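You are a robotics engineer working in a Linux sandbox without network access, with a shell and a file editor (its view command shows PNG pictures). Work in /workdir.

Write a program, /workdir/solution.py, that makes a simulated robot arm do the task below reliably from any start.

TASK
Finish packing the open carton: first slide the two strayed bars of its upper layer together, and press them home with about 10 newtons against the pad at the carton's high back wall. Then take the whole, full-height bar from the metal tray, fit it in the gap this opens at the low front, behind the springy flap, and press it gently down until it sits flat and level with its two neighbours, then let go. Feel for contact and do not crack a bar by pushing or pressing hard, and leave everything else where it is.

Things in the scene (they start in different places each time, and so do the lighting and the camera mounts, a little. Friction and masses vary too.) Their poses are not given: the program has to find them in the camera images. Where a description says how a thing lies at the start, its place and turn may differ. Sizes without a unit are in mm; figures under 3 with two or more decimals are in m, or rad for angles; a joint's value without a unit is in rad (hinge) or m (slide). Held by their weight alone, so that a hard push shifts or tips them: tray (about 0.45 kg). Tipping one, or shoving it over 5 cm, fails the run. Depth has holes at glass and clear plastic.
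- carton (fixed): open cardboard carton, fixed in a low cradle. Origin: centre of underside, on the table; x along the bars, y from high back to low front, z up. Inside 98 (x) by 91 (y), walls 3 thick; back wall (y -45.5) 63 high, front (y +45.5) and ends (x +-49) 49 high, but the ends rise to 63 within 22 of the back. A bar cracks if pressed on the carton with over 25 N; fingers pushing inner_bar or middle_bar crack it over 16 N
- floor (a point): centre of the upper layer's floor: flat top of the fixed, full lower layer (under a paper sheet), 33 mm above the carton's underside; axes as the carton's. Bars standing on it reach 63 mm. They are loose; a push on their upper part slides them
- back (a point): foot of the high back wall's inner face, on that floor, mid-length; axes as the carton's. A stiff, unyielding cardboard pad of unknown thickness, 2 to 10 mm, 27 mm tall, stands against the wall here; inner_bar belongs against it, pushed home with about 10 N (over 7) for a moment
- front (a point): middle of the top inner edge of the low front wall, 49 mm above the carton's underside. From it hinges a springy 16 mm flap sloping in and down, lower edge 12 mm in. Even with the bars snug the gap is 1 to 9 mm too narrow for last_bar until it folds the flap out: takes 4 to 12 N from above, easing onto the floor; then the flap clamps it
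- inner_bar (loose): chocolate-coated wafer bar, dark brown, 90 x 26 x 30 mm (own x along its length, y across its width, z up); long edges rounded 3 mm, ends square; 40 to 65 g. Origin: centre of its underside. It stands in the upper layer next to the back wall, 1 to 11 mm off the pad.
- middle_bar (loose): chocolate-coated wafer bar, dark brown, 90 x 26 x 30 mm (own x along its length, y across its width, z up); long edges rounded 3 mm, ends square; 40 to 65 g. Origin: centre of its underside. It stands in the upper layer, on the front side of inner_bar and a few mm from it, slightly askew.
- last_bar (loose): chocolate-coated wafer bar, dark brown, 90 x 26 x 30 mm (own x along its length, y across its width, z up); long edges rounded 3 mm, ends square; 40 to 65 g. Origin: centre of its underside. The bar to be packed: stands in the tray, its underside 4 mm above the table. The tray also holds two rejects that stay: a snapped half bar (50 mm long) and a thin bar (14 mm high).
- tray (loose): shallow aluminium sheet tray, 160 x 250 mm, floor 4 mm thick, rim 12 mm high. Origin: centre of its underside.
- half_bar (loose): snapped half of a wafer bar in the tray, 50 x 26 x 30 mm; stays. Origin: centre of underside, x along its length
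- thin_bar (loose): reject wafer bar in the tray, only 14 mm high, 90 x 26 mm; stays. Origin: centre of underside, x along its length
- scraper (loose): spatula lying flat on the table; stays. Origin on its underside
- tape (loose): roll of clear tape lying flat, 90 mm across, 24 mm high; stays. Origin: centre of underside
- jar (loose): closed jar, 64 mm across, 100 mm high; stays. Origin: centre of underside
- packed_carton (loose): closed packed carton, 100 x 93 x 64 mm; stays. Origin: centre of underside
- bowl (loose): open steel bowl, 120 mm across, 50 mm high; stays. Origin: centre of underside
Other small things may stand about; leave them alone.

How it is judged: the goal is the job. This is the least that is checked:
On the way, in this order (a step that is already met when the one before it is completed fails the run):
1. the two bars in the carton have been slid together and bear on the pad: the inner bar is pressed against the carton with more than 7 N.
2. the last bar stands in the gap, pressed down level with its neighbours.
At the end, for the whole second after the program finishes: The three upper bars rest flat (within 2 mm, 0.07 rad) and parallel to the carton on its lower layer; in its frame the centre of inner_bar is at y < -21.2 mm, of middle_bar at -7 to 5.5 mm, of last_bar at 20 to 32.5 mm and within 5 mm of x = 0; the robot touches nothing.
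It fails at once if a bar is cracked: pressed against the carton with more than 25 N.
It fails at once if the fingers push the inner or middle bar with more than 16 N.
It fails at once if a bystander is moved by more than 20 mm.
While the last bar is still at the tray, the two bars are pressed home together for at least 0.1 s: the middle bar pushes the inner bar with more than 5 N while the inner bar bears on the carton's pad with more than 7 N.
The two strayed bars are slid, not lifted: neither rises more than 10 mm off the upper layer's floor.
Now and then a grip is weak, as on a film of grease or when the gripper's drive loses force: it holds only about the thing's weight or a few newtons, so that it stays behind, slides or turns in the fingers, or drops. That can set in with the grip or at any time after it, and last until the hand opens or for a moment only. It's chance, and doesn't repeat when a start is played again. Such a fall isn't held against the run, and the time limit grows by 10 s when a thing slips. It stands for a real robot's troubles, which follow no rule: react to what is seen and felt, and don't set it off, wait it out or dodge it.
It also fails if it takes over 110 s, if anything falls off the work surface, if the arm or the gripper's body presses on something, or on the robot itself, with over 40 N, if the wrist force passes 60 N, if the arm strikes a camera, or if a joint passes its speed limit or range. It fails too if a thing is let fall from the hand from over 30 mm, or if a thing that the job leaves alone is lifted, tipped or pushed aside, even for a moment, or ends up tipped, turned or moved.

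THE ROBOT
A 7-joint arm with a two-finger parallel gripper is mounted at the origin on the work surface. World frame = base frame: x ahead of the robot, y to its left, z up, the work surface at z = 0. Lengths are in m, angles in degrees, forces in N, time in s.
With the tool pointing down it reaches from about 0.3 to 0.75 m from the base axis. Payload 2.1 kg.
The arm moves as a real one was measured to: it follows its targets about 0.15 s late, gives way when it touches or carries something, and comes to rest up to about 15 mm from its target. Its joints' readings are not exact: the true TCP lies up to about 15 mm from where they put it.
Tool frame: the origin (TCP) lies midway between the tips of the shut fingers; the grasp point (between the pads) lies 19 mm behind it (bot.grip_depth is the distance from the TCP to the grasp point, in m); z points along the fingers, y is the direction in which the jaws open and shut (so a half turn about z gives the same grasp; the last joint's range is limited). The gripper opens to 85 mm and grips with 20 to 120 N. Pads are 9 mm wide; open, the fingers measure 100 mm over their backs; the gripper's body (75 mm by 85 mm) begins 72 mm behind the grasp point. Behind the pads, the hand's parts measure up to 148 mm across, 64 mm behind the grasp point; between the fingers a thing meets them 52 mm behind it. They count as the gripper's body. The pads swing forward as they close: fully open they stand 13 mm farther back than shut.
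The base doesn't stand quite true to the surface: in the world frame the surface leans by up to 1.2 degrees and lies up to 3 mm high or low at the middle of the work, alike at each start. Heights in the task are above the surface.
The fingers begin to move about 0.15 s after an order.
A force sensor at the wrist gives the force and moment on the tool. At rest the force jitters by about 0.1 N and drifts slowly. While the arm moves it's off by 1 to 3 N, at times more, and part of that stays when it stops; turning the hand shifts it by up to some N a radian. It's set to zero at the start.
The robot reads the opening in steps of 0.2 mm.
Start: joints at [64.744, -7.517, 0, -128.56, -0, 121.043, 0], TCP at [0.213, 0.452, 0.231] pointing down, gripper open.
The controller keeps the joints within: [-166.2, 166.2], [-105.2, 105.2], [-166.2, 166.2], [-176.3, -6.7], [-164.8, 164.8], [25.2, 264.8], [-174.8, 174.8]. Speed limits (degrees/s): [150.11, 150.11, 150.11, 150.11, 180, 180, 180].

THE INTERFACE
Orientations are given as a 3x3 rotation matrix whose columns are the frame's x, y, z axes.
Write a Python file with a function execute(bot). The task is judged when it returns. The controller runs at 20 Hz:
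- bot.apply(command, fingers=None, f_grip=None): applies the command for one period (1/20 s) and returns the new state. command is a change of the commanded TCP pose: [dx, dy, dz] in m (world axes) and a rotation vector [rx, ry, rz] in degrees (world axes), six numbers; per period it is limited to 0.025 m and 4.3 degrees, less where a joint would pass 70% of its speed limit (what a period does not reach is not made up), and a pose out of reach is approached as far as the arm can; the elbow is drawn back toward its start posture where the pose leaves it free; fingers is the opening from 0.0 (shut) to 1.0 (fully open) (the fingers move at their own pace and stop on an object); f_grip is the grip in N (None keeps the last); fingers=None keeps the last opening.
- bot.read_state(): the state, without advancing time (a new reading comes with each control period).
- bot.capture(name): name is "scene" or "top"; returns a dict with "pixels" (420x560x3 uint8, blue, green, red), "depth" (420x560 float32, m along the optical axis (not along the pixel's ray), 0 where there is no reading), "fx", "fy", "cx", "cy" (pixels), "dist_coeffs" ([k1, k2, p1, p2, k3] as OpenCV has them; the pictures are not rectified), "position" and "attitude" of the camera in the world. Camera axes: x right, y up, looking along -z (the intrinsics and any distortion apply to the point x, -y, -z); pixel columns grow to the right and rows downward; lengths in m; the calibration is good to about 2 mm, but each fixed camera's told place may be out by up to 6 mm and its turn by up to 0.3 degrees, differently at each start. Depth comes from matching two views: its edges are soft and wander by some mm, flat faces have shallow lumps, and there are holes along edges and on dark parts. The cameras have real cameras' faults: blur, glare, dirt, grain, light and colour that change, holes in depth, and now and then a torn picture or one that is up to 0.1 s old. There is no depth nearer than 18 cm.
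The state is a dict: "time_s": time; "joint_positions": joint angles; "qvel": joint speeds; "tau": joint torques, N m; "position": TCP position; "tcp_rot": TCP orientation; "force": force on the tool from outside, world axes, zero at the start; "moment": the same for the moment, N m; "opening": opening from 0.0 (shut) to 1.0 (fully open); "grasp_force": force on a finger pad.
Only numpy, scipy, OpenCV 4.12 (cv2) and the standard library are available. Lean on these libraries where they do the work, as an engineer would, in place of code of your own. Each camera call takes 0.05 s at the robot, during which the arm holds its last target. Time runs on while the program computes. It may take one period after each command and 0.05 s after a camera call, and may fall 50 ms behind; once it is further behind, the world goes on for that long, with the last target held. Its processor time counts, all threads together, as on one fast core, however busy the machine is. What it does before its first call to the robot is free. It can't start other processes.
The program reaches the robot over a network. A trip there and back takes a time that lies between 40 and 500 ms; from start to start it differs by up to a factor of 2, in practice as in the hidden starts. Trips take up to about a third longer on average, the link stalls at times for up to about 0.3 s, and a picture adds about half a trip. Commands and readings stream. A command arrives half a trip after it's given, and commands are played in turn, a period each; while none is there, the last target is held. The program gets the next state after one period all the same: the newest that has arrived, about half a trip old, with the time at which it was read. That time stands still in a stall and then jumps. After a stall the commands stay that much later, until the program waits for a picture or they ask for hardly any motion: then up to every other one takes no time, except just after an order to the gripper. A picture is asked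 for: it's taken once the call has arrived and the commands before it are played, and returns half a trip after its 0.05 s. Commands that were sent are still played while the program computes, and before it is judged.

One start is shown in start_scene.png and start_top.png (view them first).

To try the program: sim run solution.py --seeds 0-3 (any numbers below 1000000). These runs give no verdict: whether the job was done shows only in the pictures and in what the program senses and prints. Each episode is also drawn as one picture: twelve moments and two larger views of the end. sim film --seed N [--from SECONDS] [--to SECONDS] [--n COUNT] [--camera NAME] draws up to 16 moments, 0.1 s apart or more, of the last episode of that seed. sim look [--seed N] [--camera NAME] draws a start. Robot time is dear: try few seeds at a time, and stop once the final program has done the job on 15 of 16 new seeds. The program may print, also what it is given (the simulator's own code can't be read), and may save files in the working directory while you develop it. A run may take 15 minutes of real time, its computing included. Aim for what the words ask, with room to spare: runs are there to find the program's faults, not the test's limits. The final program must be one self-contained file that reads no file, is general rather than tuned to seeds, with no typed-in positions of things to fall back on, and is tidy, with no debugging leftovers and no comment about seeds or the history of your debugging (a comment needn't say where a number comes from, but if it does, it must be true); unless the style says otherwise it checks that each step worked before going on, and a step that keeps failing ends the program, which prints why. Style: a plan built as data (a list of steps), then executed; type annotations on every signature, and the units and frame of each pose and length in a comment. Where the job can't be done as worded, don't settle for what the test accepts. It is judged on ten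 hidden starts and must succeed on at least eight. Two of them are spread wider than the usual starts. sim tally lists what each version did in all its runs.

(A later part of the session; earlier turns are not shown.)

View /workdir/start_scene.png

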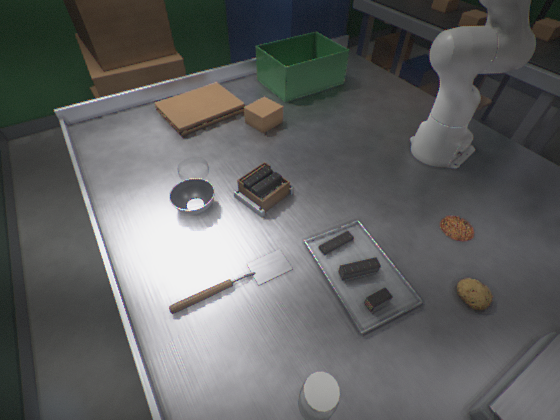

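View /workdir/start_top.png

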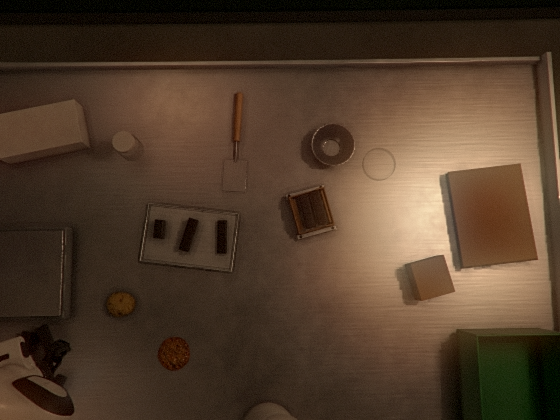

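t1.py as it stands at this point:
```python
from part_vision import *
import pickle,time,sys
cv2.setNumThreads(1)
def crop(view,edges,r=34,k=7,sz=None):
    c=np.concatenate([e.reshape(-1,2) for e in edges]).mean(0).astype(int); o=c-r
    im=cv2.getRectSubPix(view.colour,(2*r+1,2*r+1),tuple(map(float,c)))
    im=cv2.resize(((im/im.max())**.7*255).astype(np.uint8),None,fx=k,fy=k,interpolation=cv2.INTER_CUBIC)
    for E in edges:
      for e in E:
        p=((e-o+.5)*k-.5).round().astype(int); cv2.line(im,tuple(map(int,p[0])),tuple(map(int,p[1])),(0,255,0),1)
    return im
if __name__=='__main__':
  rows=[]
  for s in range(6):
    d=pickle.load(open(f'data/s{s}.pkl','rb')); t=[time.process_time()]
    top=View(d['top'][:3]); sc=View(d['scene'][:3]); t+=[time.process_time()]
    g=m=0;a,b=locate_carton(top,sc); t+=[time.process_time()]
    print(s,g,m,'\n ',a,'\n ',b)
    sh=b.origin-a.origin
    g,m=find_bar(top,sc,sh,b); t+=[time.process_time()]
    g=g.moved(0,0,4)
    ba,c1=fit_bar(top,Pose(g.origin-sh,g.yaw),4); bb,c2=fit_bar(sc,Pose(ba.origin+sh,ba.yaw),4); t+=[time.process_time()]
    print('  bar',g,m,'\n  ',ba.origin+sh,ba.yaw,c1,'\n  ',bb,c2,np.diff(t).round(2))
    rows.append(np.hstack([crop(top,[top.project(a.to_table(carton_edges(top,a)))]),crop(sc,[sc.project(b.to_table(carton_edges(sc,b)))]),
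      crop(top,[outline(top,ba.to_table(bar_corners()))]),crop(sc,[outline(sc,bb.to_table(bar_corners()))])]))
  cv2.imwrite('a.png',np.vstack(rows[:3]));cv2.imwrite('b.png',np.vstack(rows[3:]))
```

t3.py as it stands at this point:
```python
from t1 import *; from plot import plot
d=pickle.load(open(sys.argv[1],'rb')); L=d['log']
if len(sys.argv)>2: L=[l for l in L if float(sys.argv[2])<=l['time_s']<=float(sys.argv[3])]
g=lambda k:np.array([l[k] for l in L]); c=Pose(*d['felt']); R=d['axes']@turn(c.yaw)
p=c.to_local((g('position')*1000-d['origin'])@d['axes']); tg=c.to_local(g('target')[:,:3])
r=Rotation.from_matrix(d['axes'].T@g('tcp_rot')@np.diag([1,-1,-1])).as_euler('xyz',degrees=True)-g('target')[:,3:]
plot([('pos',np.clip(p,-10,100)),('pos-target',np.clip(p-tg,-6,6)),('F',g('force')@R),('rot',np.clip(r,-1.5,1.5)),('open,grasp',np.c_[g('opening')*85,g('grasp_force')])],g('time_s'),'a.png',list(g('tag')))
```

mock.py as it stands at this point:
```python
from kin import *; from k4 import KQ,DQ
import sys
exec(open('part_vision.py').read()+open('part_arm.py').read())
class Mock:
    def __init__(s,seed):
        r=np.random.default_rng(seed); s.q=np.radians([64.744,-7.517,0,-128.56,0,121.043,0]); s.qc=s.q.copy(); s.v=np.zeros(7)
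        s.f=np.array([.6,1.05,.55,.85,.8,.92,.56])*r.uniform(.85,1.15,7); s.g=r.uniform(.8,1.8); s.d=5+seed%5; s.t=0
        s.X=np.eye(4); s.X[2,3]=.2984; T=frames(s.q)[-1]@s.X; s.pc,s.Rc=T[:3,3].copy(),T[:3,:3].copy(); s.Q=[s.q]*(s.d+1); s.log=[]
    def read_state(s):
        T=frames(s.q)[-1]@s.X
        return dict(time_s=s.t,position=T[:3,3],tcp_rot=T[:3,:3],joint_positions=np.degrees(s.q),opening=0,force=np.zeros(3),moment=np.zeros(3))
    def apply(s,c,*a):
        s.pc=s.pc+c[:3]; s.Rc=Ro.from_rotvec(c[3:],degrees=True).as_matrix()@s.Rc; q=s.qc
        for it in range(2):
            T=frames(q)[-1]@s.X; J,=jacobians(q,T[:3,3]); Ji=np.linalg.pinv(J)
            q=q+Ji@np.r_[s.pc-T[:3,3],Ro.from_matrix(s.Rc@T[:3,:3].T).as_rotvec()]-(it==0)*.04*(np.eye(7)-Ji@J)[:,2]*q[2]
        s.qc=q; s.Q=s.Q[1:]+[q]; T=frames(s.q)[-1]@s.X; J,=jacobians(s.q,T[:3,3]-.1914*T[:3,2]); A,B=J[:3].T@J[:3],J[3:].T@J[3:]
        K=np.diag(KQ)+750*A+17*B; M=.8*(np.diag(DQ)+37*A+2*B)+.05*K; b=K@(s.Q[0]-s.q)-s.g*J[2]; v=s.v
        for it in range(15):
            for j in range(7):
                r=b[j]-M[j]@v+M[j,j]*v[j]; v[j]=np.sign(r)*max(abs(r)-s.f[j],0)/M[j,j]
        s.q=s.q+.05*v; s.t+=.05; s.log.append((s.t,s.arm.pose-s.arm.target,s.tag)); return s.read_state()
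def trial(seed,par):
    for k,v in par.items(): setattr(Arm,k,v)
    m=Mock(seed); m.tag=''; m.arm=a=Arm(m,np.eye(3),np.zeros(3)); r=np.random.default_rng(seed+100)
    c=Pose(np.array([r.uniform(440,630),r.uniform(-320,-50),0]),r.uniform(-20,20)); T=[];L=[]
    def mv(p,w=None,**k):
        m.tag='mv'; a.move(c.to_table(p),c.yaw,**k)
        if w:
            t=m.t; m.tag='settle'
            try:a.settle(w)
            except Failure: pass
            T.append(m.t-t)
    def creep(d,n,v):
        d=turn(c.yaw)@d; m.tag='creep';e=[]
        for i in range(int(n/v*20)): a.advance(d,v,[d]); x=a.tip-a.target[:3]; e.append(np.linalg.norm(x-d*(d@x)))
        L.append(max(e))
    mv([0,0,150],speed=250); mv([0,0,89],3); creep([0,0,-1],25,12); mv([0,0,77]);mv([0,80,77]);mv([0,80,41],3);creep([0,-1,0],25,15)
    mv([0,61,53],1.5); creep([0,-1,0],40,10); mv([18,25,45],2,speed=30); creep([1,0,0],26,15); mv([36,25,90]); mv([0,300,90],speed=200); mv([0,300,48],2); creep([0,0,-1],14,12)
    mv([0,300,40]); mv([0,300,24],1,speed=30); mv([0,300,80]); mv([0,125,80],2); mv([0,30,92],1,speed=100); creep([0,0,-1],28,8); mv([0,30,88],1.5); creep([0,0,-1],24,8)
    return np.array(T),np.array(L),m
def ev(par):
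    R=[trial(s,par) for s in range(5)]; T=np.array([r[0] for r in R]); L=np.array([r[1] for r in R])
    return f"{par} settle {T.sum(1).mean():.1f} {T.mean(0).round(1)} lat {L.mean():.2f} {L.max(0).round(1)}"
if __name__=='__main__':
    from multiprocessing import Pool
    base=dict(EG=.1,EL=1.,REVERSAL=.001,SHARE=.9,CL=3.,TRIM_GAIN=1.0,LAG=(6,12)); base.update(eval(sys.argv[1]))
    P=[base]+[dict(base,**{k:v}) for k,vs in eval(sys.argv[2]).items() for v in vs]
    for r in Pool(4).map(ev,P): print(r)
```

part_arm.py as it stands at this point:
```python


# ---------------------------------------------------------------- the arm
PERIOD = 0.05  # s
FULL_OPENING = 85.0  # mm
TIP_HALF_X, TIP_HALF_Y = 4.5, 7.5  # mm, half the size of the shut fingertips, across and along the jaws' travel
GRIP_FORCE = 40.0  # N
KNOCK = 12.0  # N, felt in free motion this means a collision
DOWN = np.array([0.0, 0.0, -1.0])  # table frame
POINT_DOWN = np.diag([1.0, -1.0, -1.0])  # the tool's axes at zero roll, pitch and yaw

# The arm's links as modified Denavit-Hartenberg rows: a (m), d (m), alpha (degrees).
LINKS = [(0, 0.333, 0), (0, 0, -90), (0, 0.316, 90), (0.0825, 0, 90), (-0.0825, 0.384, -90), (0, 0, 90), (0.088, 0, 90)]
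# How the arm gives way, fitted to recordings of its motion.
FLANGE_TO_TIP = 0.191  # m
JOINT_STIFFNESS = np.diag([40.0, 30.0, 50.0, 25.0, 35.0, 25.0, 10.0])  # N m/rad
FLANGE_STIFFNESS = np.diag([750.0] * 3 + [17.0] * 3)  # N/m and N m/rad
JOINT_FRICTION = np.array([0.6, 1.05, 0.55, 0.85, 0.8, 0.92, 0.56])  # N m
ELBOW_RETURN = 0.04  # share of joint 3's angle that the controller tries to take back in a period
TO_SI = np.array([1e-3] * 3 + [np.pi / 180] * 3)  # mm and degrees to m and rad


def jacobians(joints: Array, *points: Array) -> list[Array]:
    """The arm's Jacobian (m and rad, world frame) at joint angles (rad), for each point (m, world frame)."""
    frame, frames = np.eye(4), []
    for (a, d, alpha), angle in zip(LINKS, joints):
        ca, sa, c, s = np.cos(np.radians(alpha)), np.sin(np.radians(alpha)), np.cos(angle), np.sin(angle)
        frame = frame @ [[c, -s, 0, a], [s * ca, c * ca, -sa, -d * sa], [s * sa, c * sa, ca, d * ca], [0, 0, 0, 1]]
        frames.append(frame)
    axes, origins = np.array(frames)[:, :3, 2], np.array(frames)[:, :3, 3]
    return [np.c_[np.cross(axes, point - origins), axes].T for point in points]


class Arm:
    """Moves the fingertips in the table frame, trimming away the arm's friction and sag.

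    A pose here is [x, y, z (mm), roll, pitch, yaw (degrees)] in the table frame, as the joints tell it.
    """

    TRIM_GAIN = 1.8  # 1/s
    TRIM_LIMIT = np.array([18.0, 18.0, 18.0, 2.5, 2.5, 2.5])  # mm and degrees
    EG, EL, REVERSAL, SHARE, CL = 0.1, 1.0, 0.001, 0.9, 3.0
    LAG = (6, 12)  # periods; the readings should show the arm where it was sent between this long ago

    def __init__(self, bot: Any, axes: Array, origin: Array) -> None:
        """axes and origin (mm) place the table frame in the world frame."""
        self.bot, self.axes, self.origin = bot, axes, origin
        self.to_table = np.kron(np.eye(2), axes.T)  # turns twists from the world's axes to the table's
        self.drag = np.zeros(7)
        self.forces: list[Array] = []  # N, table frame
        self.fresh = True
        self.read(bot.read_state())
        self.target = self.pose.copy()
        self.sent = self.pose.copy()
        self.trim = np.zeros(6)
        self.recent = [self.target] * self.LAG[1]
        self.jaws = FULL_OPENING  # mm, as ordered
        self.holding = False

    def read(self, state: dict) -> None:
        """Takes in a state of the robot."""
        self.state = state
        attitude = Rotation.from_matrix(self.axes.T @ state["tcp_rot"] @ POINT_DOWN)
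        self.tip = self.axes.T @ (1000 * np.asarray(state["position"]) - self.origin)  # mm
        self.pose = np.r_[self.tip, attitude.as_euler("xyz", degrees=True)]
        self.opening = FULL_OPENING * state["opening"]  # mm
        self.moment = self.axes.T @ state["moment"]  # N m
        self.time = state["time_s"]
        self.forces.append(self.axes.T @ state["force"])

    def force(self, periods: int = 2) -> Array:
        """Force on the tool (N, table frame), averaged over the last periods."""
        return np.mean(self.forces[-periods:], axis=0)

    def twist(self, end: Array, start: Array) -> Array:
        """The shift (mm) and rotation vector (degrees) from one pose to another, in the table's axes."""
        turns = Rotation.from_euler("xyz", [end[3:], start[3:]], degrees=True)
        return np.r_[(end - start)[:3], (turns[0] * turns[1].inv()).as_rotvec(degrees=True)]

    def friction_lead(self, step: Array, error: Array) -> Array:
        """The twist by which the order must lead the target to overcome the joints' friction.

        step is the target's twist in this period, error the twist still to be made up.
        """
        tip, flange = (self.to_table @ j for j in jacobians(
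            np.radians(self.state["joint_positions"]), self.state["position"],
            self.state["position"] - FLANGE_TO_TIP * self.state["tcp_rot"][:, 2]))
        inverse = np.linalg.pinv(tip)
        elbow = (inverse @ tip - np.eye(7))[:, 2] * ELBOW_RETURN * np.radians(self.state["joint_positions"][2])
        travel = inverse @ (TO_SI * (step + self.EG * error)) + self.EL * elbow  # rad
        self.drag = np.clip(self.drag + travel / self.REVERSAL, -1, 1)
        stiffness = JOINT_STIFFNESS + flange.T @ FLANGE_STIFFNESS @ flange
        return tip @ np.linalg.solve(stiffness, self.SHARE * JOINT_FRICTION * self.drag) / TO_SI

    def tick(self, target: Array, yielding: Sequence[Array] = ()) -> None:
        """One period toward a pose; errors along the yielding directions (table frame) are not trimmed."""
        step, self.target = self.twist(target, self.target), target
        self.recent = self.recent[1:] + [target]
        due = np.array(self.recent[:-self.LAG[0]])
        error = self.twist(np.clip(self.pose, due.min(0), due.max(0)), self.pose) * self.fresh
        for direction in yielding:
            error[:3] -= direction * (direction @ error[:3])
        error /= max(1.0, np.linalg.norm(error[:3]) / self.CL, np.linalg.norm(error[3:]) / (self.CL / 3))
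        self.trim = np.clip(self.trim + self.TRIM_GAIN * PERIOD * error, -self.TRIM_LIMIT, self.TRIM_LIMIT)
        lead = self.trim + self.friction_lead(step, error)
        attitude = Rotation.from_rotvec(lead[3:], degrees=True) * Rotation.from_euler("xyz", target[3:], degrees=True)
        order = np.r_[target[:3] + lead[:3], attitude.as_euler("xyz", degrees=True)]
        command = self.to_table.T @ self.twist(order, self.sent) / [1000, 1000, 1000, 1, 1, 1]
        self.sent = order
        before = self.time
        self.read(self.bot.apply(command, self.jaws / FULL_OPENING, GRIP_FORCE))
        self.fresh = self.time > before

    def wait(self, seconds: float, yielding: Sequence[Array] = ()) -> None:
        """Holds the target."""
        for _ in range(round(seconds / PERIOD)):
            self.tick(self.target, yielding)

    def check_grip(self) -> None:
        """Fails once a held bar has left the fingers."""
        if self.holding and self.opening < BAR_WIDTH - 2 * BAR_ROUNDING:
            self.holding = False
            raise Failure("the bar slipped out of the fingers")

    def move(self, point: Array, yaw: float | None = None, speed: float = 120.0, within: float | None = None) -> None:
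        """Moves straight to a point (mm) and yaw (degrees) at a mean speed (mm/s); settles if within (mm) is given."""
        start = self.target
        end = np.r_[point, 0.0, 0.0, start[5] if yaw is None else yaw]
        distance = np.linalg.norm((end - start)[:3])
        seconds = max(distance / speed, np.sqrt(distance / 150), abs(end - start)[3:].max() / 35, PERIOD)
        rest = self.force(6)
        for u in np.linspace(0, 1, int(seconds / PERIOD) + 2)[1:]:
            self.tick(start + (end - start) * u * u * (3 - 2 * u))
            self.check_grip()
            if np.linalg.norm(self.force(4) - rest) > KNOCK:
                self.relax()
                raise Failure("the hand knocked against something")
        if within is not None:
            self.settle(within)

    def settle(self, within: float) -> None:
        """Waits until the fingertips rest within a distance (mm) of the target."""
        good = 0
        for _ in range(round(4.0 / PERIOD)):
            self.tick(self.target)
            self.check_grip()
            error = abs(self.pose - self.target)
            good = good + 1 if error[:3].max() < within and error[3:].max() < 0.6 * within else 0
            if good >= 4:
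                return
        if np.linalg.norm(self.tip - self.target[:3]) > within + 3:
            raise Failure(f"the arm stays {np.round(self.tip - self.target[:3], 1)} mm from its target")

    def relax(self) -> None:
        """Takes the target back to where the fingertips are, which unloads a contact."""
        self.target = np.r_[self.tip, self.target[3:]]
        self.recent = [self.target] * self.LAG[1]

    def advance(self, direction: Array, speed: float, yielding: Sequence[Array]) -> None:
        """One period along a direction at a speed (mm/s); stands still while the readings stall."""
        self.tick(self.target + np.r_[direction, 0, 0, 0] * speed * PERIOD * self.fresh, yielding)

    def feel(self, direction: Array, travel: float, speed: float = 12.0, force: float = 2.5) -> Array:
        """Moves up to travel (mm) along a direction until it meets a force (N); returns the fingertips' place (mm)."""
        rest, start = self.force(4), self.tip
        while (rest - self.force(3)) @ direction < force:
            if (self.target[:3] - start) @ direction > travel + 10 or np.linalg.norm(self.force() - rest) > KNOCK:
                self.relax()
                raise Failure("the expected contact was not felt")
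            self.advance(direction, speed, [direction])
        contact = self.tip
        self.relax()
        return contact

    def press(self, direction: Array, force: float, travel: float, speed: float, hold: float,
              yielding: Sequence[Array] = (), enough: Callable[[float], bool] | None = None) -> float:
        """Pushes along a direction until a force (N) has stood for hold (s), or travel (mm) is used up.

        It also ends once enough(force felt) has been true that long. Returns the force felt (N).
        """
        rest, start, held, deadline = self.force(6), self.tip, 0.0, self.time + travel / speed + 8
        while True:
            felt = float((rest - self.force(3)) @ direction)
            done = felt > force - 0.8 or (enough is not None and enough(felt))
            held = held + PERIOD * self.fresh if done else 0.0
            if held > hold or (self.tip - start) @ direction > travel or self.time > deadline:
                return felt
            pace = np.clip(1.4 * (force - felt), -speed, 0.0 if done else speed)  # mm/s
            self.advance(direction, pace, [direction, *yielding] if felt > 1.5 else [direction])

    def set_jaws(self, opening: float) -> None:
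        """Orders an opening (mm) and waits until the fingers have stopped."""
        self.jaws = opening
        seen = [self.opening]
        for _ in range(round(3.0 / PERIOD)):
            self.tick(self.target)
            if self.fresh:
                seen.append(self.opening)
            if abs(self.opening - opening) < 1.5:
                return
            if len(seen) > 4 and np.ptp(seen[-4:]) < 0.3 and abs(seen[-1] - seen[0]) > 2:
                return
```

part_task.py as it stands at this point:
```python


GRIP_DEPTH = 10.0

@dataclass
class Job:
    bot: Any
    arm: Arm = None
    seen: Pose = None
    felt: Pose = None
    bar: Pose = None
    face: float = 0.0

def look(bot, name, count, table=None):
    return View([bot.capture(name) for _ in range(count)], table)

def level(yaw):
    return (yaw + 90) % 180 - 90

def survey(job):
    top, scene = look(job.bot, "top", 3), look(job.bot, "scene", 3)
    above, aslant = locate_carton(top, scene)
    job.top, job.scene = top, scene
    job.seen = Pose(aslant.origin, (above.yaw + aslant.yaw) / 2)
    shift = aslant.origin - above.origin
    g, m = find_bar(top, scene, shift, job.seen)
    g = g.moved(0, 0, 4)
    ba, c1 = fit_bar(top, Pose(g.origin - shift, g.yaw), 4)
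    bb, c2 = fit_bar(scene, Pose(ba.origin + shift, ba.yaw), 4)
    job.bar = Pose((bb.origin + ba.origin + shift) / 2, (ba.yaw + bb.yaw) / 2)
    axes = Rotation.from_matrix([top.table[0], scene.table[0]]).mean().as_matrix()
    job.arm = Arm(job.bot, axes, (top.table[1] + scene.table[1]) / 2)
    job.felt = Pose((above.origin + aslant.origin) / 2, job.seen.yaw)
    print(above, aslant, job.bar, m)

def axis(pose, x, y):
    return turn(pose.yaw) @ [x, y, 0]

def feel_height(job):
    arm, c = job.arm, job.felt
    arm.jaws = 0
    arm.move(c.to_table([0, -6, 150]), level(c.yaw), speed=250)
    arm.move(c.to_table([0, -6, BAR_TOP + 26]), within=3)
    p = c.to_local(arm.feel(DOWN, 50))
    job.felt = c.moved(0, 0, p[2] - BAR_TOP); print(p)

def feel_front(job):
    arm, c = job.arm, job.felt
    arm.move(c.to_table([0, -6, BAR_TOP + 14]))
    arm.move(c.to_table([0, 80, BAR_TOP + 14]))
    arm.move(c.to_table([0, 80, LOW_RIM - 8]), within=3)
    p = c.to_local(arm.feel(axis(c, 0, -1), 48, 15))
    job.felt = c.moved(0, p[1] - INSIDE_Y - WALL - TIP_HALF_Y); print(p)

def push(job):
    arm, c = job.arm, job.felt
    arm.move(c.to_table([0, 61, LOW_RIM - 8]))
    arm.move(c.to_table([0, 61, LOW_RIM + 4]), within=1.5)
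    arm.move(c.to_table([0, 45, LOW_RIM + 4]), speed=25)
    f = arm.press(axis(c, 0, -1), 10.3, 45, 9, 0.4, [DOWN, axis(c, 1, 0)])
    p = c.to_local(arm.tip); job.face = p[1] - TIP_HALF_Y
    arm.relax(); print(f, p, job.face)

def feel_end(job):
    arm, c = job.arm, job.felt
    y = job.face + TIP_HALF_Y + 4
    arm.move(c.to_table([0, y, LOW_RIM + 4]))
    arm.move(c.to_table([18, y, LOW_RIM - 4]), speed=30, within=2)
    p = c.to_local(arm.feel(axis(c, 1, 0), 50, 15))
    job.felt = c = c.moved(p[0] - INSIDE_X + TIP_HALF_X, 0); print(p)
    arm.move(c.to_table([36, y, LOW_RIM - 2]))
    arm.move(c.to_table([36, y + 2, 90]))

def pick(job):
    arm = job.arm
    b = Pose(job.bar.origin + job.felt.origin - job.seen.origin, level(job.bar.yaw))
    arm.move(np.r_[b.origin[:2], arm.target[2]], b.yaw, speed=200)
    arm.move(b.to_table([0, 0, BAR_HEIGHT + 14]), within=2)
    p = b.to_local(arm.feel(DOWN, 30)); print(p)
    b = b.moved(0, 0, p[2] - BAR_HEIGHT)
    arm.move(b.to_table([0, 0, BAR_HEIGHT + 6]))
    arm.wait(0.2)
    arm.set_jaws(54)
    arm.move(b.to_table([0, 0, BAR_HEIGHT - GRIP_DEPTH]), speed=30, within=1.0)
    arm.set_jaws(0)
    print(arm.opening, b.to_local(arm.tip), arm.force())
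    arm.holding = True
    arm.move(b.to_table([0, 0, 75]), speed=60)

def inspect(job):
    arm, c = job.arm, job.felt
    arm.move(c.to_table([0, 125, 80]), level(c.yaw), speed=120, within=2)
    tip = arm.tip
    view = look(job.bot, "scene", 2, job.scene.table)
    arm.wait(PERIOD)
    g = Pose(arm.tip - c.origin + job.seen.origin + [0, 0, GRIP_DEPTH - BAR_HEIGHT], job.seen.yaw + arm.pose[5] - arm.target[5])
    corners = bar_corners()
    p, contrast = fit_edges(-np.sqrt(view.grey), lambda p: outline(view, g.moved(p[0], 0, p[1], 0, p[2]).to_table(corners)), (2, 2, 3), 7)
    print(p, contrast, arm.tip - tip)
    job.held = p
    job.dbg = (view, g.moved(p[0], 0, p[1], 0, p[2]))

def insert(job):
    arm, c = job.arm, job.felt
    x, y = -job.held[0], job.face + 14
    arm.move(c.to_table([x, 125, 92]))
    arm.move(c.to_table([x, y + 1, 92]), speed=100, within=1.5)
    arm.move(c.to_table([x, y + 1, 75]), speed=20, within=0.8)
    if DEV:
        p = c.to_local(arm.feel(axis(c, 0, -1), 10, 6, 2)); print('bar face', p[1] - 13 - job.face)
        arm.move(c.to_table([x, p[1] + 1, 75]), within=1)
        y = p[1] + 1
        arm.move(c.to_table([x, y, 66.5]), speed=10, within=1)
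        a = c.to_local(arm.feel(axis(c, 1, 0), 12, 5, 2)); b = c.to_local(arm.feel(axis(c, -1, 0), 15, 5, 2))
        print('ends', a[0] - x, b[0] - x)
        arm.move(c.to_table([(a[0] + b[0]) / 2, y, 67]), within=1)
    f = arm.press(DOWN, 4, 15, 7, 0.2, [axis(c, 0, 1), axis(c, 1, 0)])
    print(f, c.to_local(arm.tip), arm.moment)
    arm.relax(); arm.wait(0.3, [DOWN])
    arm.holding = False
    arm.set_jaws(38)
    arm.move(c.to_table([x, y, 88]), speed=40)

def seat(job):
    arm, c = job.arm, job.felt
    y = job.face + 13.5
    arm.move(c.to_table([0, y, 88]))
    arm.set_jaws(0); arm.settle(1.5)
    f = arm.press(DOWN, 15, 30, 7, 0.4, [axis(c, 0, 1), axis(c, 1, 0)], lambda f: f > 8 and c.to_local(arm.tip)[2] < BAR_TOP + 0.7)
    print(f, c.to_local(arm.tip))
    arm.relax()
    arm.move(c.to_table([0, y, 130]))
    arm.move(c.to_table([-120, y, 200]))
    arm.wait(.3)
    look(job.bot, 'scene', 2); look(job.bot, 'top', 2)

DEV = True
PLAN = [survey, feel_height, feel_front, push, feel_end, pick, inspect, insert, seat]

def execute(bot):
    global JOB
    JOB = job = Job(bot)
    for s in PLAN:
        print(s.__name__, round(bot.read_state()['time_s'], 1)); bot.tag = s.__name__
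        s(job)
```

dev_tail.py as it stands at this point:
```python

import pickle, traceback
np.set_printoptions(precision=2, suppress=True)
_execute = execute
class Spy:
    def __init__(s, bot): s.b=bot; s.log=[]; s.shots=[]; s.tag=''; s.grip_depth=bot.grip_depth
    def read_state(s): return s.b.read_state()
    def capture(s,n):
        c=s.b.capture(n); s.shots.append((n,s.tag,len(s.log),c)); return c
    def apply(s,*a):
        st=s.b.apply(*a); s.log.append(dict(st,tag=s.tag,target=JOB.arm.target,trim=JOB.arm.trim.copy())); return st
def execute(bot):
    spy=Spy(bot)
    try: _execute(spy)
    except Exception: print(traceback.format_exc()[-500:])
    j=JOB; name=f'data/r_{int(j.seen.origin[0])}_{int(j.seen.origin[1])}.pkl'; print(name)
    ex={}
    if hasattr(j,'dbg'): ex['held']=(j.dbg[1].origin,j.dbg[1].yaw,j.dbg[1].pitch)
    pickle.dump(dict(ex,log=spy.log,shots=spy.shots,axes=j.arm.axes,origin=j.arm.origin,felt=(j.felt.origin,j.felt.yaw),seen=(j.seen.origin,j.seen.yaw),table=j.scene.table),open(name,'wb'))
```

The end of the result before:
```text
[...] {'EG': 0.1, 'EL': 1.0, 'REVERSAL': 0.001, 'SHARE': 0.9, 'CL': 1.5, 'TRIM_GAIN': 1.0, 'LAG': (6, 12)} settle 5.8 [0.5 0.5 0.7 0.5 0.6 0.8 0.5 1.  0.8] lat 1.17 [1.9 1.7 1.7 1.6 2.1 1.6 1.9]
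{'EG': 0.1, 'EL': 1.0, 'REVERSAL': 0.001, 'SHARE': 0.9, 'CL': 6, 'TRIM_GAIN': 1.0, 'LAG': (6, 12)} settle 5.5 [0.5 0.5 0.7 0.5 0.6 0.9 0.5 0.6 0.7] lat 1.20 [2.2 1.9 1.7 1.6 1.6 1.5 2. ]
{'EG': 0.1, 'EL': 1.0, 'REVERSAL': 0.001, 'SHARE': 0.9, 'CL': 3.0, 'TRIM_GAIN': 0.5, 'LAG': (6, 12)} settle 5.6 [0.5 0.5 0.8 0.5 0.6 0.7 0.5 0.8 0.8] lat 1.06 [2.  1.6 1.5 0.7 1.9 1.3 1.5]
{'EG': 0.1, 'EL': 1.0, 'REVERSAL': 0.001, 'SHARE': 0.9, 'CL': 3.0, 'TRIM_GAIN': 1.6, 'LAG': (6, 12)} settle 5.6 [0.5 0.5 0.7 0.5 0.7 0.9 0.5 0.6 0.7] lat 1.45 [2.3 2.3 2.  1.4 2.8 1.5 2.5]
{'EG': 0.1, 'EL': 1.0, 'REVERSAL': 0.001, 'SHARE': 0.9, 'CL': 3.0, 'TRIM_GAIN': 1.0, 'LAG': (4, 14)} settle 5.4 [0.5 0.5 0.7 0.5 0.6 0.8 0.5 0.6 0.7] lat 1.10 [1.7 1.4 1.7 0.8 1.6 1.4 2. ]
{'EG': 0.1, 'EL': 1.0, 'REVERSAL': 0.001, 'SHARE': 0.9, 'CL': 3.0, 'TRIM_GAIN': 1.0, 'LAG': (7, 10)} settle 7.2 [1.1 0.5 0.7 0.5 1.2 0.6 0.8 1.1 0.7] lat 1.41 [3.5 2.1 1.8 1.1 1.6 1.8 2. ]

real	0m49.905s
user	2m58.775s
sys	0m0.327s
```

```bash
cd /workdir; python3 - <<'E'
s=open('part_arm.py').read()
s=s.replace("0.1, 1.0, 0.001, 0.9, 3.0","0.1, 1.0, 0.001, 0.95, 3.0").replace("LAG = (6, 12)","LAG = (5, 13)").replace("TRIM_GAIN = 1.8","TRIM_GAIN = 0.7")
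s=s.replace("pace = np.clip(1.4 * (force - felt), -speed, 0.0 if done else speed)  # mm/s","pace = -speed if felt > force + 2 else 0.0 if done else min(1.4 * (force - felt), speed)  # mm/s")
s=s.replace("self.opening < BAR_WIDTH - 2 * BAR_ROUNDING","self.opening < BAR_WIDTH / 2")
open('part_arm.py','w').write(s)
s=open('part_task.py').read()
s=s.replace("speed=25)\n","speed=25, within=3)\n").replace("10.3, 45, 9","10.3, 38, 9")
s=s.replace("5, 2)); b =","5, 1.5)); arm.move(c.to_table([x, y, 66.5]), within=1.5); b =").replace("15, 5, 2))","15, 5, 1.5))")
s=s.replace("arm.move(c.to_table([0, 61, LOW_RIM - 8]))\n","arm.move(c.to_table([0, 61, LOW_RIM - 6]))\n")
open('part_task.py','w').write(s)
E
sed -i 's/trim=JOB.arm.trim.copy()/trim=JOB.arm.trim.copy(),sent=JOB.arm.sent/' dev_tail.py
cat > t4.py <<'E'
from t1 import *
rows=[]
for f in sys.argv[1:]:
    d=pickle.load(open(f,'rb')); sh=[s[3] for s in d['shots'] if s[1]=='inspect'][:2]; v=View(sh,d['table']); b=Pose(*d['held']); c=Pose(*d['seen'])
    last=lambda n:[s[3] for s in d['shots'] if s[0]==n][-2:]
    v2=View(last('scene'),d['table']); v3=View(last('top')); P=lambda v:[v.project(c.to_table([[[0,0,60],[0,0,60]]]))]
    rows.append(np.hstack([crop(v,[outline(v,b.to_table(bar_corners()))]),crop(v,[v.project(c.to_table(carton_edges(v,c)))]),crop(v2,P(v2)),crop(v3,P(v3))]))
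cv2.imwrite('c.png',np.vstack(rows))
E
cat part_vision.py part_arm.py part_task.py dev_tail.py > dev.py; sim run dev.py --seeds 0-2 | grep -v Pose
```

```text
seed 0: ran (64.45 s, 0.74 s of it while the program computed)
  peaks (forces smoothed over 0.04 s; joint_speed as a share of its limit): {'wrist_N': 12.17, 'joint_speed': 0.36}
  printed:
    survey 0.0
    [np.float64(10.108830807656659), np.float64(-3.9036437724442408)]
    feel_height 2.8
    [-0.19 -6.12 65.07]
    feel_front 9.4
    [ 0.19 49.69 41.39]
    push 14.4
    10.216251341964117 [-0.09 16.66 53.19] 9.163222327814637
    feel_end 22.0
    [48.73 20.71 44.93]
    pick 27.6
    [-0.77 -0.3  29.41]
    23.296370023419204 [ 0.23  0.43 21.2 ] [ 2.57 -2.85 -0.36]
    inspect 37.9
    [0.25 3.69 1.47] 0.7698407310257066 [ 0.4   0.54 -0.29]
    insert 40.3
    bar face 0.8446499403966392
    ends 5.449910813549447 -3.22855374871407
    4.365769988656973 [ 0.46 24.09 63.39] [ 0.08  0.34 -0.03]
    seat 56.0
    11.615159467163874 [-0.07 22.59 62.86]
    Traceback (most recent call last):
      File "/workdir/dev.py", line 655, in execute
        try: _execute(spy)
             ~~~~~~~~^^^^^
      File "/workdir/dev.py", line 641, in execute
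        s(job)
        ~^^^^^
      File "/workdir/dev.py", line 628, in seat
        arm.move(c.to_table([0, y, 130]))
        ~~~~~~~~^^^^^^^^^^^^^^^^^^^^^^^^^
      File "/workdir/dev.py", line 431, in move
        raise Failure("the hand knocked against something")
    program.Failure: the hand knocked against something
    
    data/r_450_-91.pkl
seed 1: ran (54.62 s, 0.64 s of it while the program computed)
  peaks (forces smoothed over 0.04 s; joint_speed as a share of its limit): {'wrist_N': 9.9, 'joint_speed': 0.37}
  printed:
    survey 0.0
    [np.float64(16.510410627183944), np.float64(-15.980959516577954)]
    feel_height 2.3
    [-0.27 -6.16 70.67]
    feel_front 8.1
    [-0.48 44.25 41.31]
    push 13.3
    9.651878180712078 [-0.72 22.62 53.17] 15.11950003012199
    feel_end 20.5
    [49.47 25.73 45.04]
    pick 25.5
    [-0.35 -0.12 28.94]
    23.296370023419204 [ 0.43  0.63 20.49] [-3.    0.47 -0.48]
    inspect 34.4
    [0.69 4.44 0.47] 1.1741943205048613 [-0.14  0.68 -0.03]
    insert 37.4
    bar face -0.2327039548395362
    move(c.to_table([x, y, 66.5]), within=1.5); b = c.to_local(arm.feel(axis(c, -1, 0), 15, 5, 1.5))
                                                             ~~~~~~~~^^^^^^^^^^^^^^^^^^^^^^^^^^^^^^^^^^^^^^
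      File "/workdir/dev.py", line 433, in move
        self.settle(within)
        ~~~~~~~~~~~^^^^^^^^
      File "/workdir/dev.py", line 446, in settle
        raise Failure(f"the arm stays {np.round(self.tip - self.target[:3], 1)} mm from its target")
    program.Failure: the arm stays [6.3 1.3 1.2] mm from its target
    
    data/r_535_-65.pkl
seed 2: ran (67.96 s, 0.59 s of it while the program computed)
  peaks (forces smoothed over 0.04 s; joint_speed as a share of its limit): {'wrist_N': 11.39, 'joint_speed': 0.29}
  printed:
    survey 0.0
    [np.float64(-2.64460709218892), np.float64(11.238361582517484)]
    feel_height 2.1
    [-0.53 -6.11 72.23]
    feel_front 8.6
    [-0.59 47.86 41.36]
    push 13.8
    9.962964608548068 [-1.05 17.4  53.34] 9.895572119858048
    feel_end 23.8
    [45.06 21.69 45.06]
    pick 28.6
    [-0.85  0.16 27.91]
    23.296370023419204 [ 0.82  0.06 20.76] [-0.46 -0.27 -0.36]
    inspect 38.1
    [ 0.3   0.29 -0.37] 1.2895572517596006 [0.13 0.67 0.01]
    insert 40.7
    bar face 0.7749326264292904
    ends 2.41484477082567 -6.240099381161382
    3.4775428539449194 [-3.06 25.09 63.19] [ 0.04  0.33 -0.03]
    seat 56.7
    10.795459738627743 [-0.24 23.86 62.44]
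    data/r_619_-241.pkl
seed 0 drawn, picture: /workdir/pics/film_13_0.png
seed 1 drawn, picture: /workdir/pics/film_13_1.png
seed 2 drawn, picture: /workdir/pics/film_13_2.png
3 run
```

```bash
cd /workdir; python3 t3.py data/r_535_-65.pkl 30 60; mv a.png b.png; python3 t3.py data/r_619_-241.pkl; python3 t4.py data/r_450_-91.pkl data/r_535_-65.pkl data/r_619_-241.pkl
```

View /workdir/a.png

View /workdir/b.png

View /workdir/c.png

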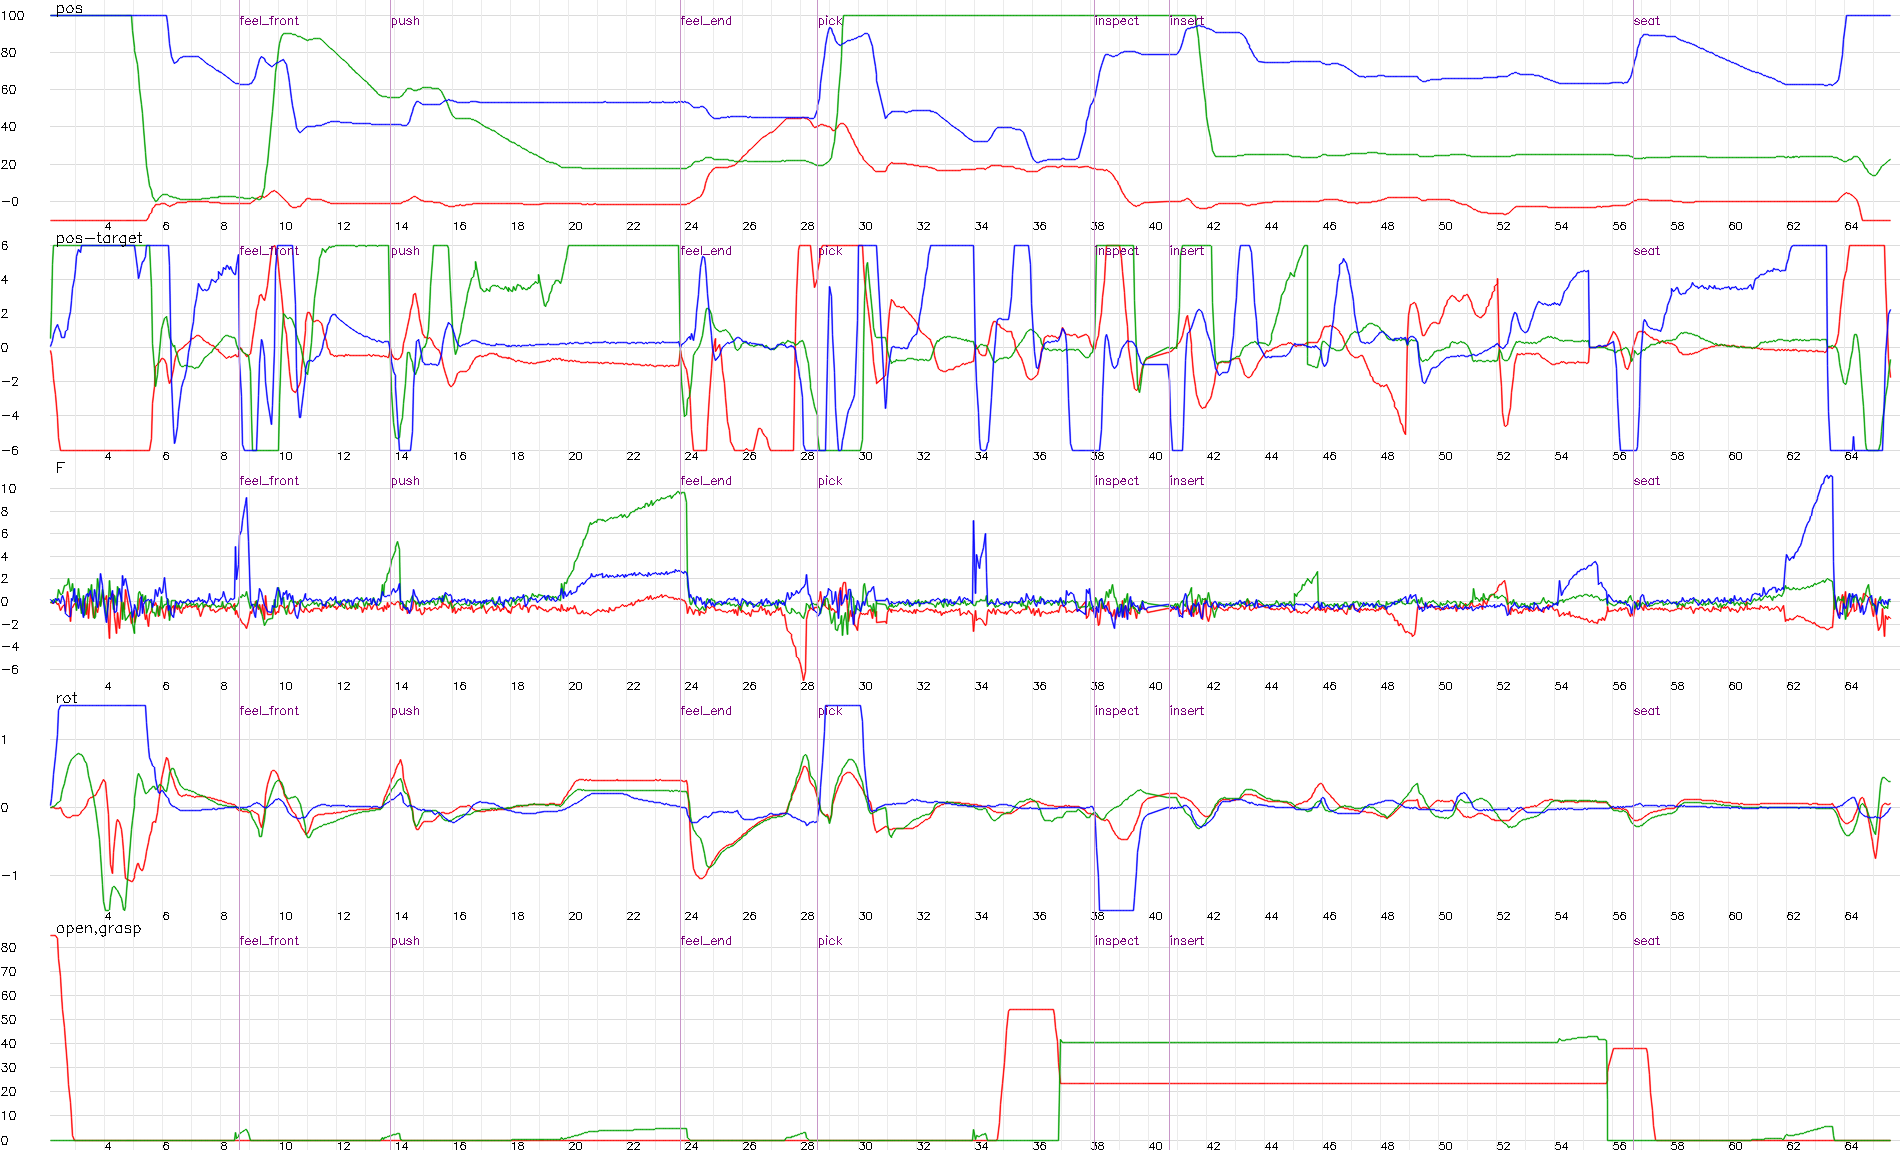

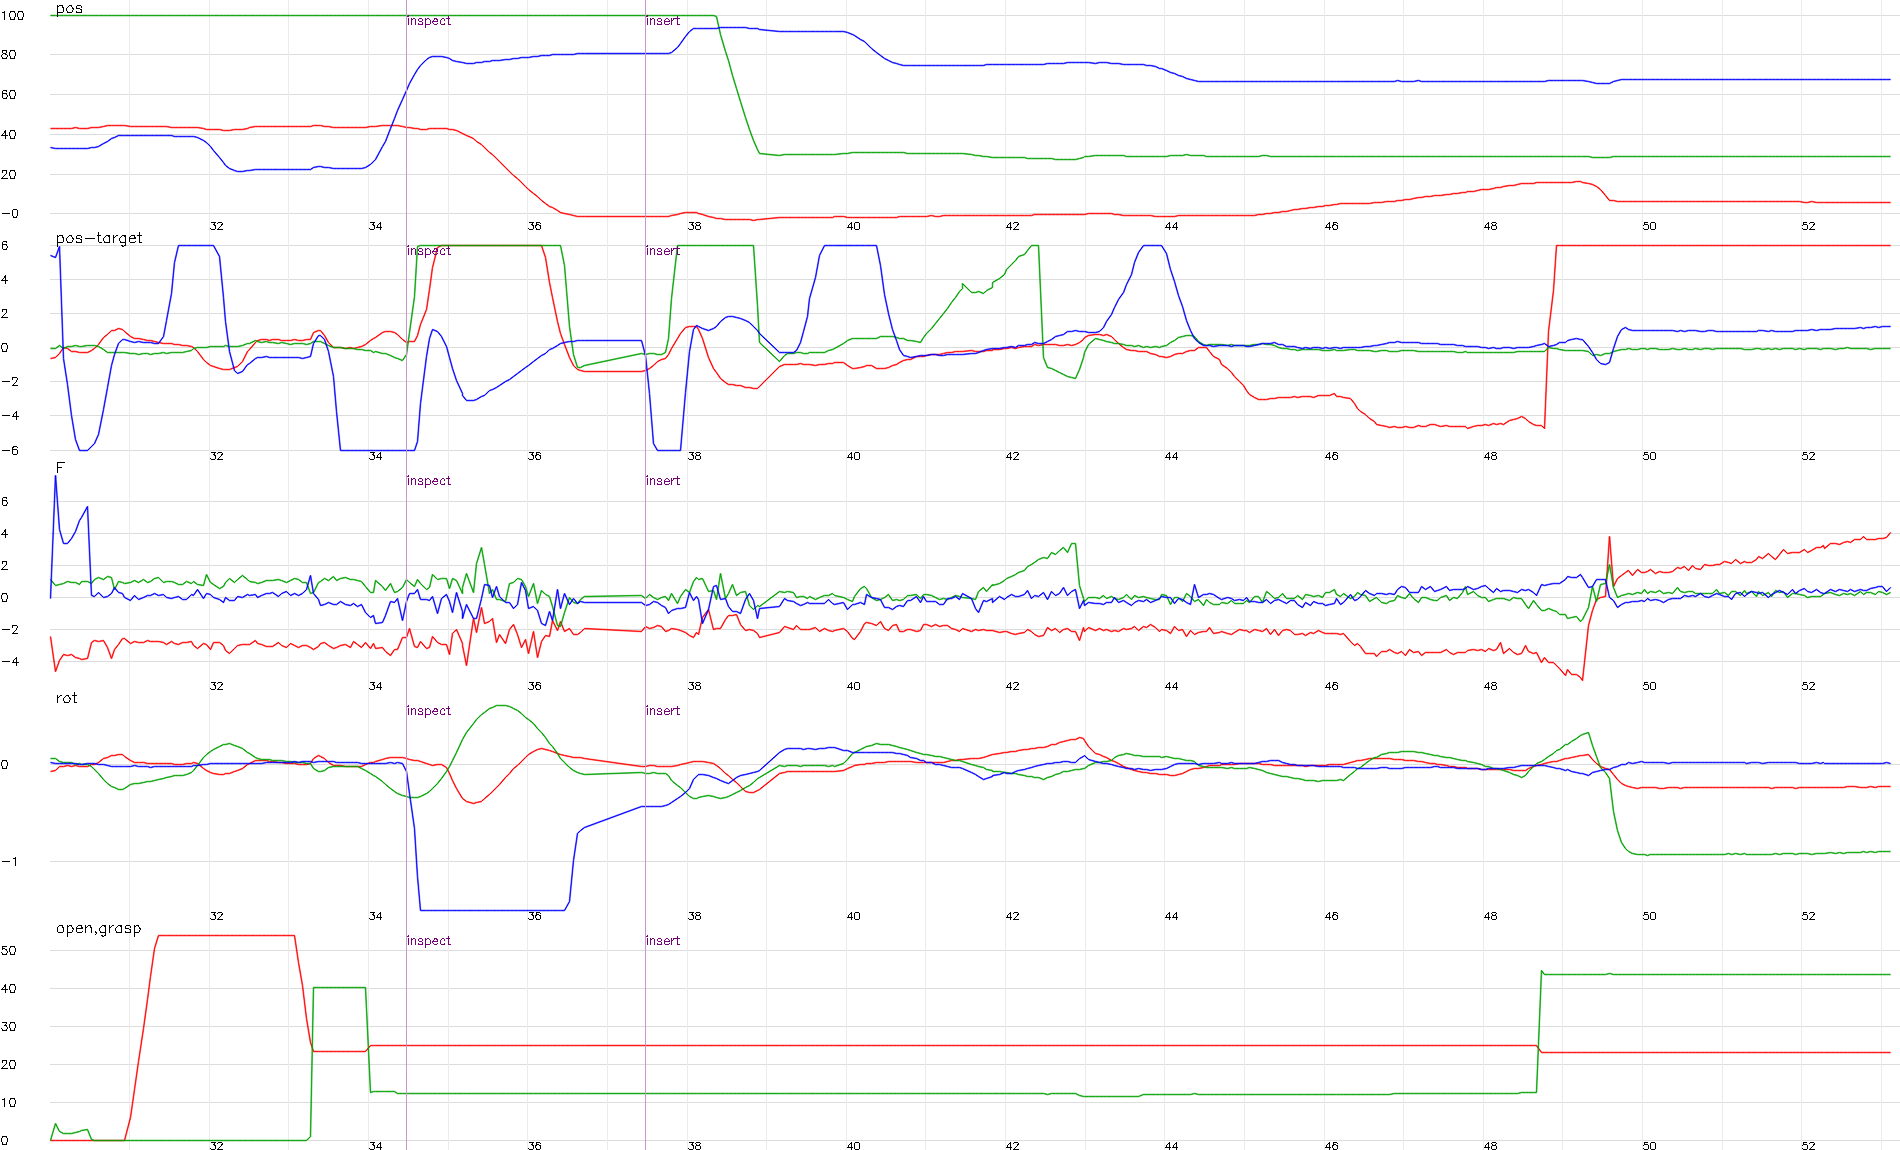

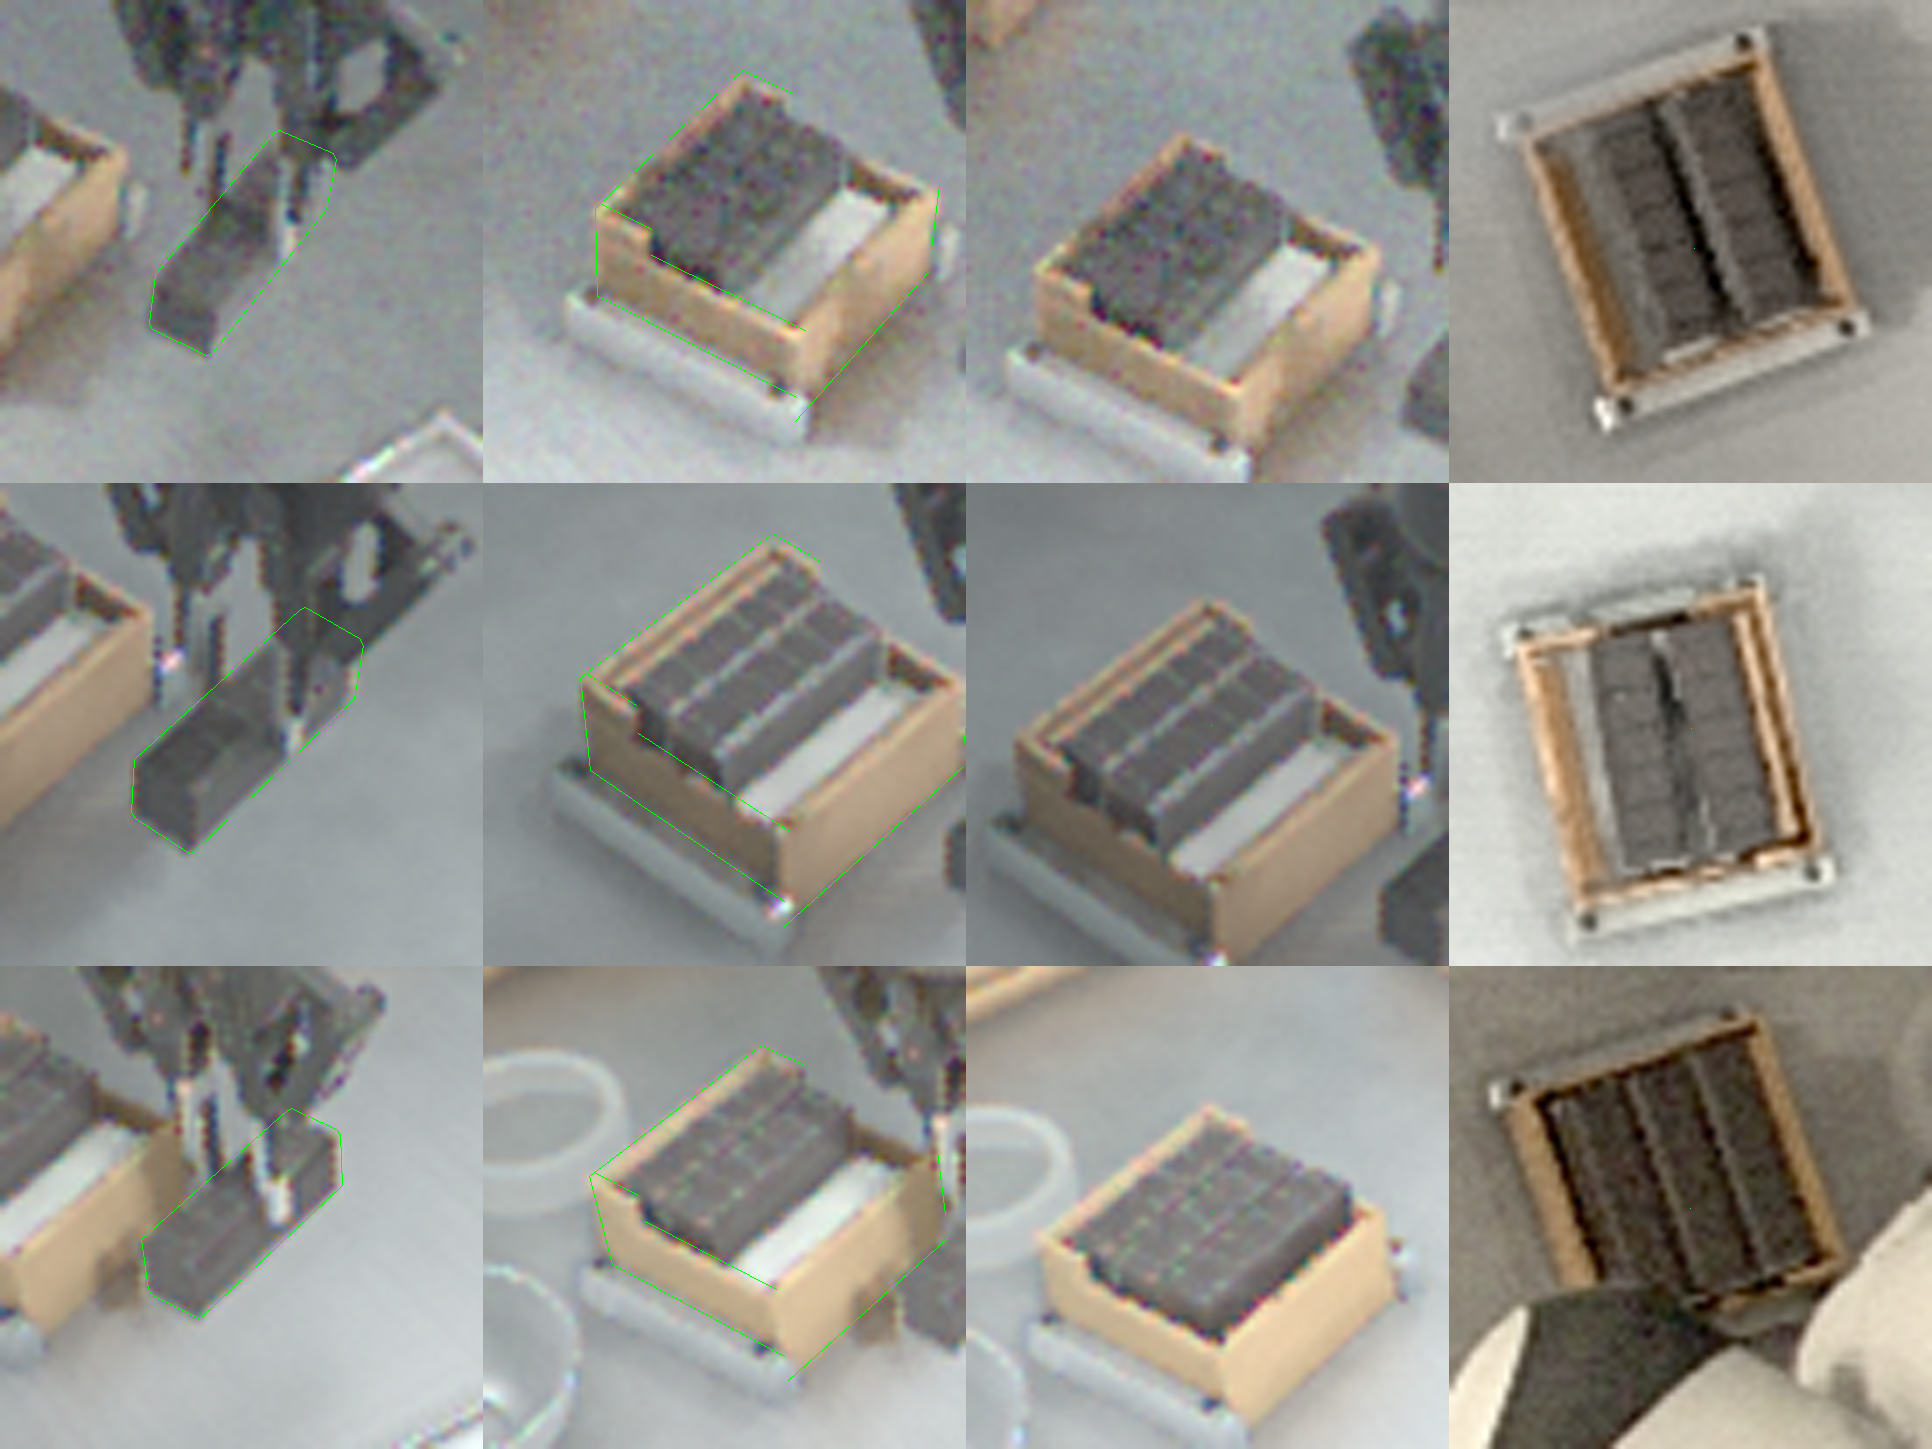

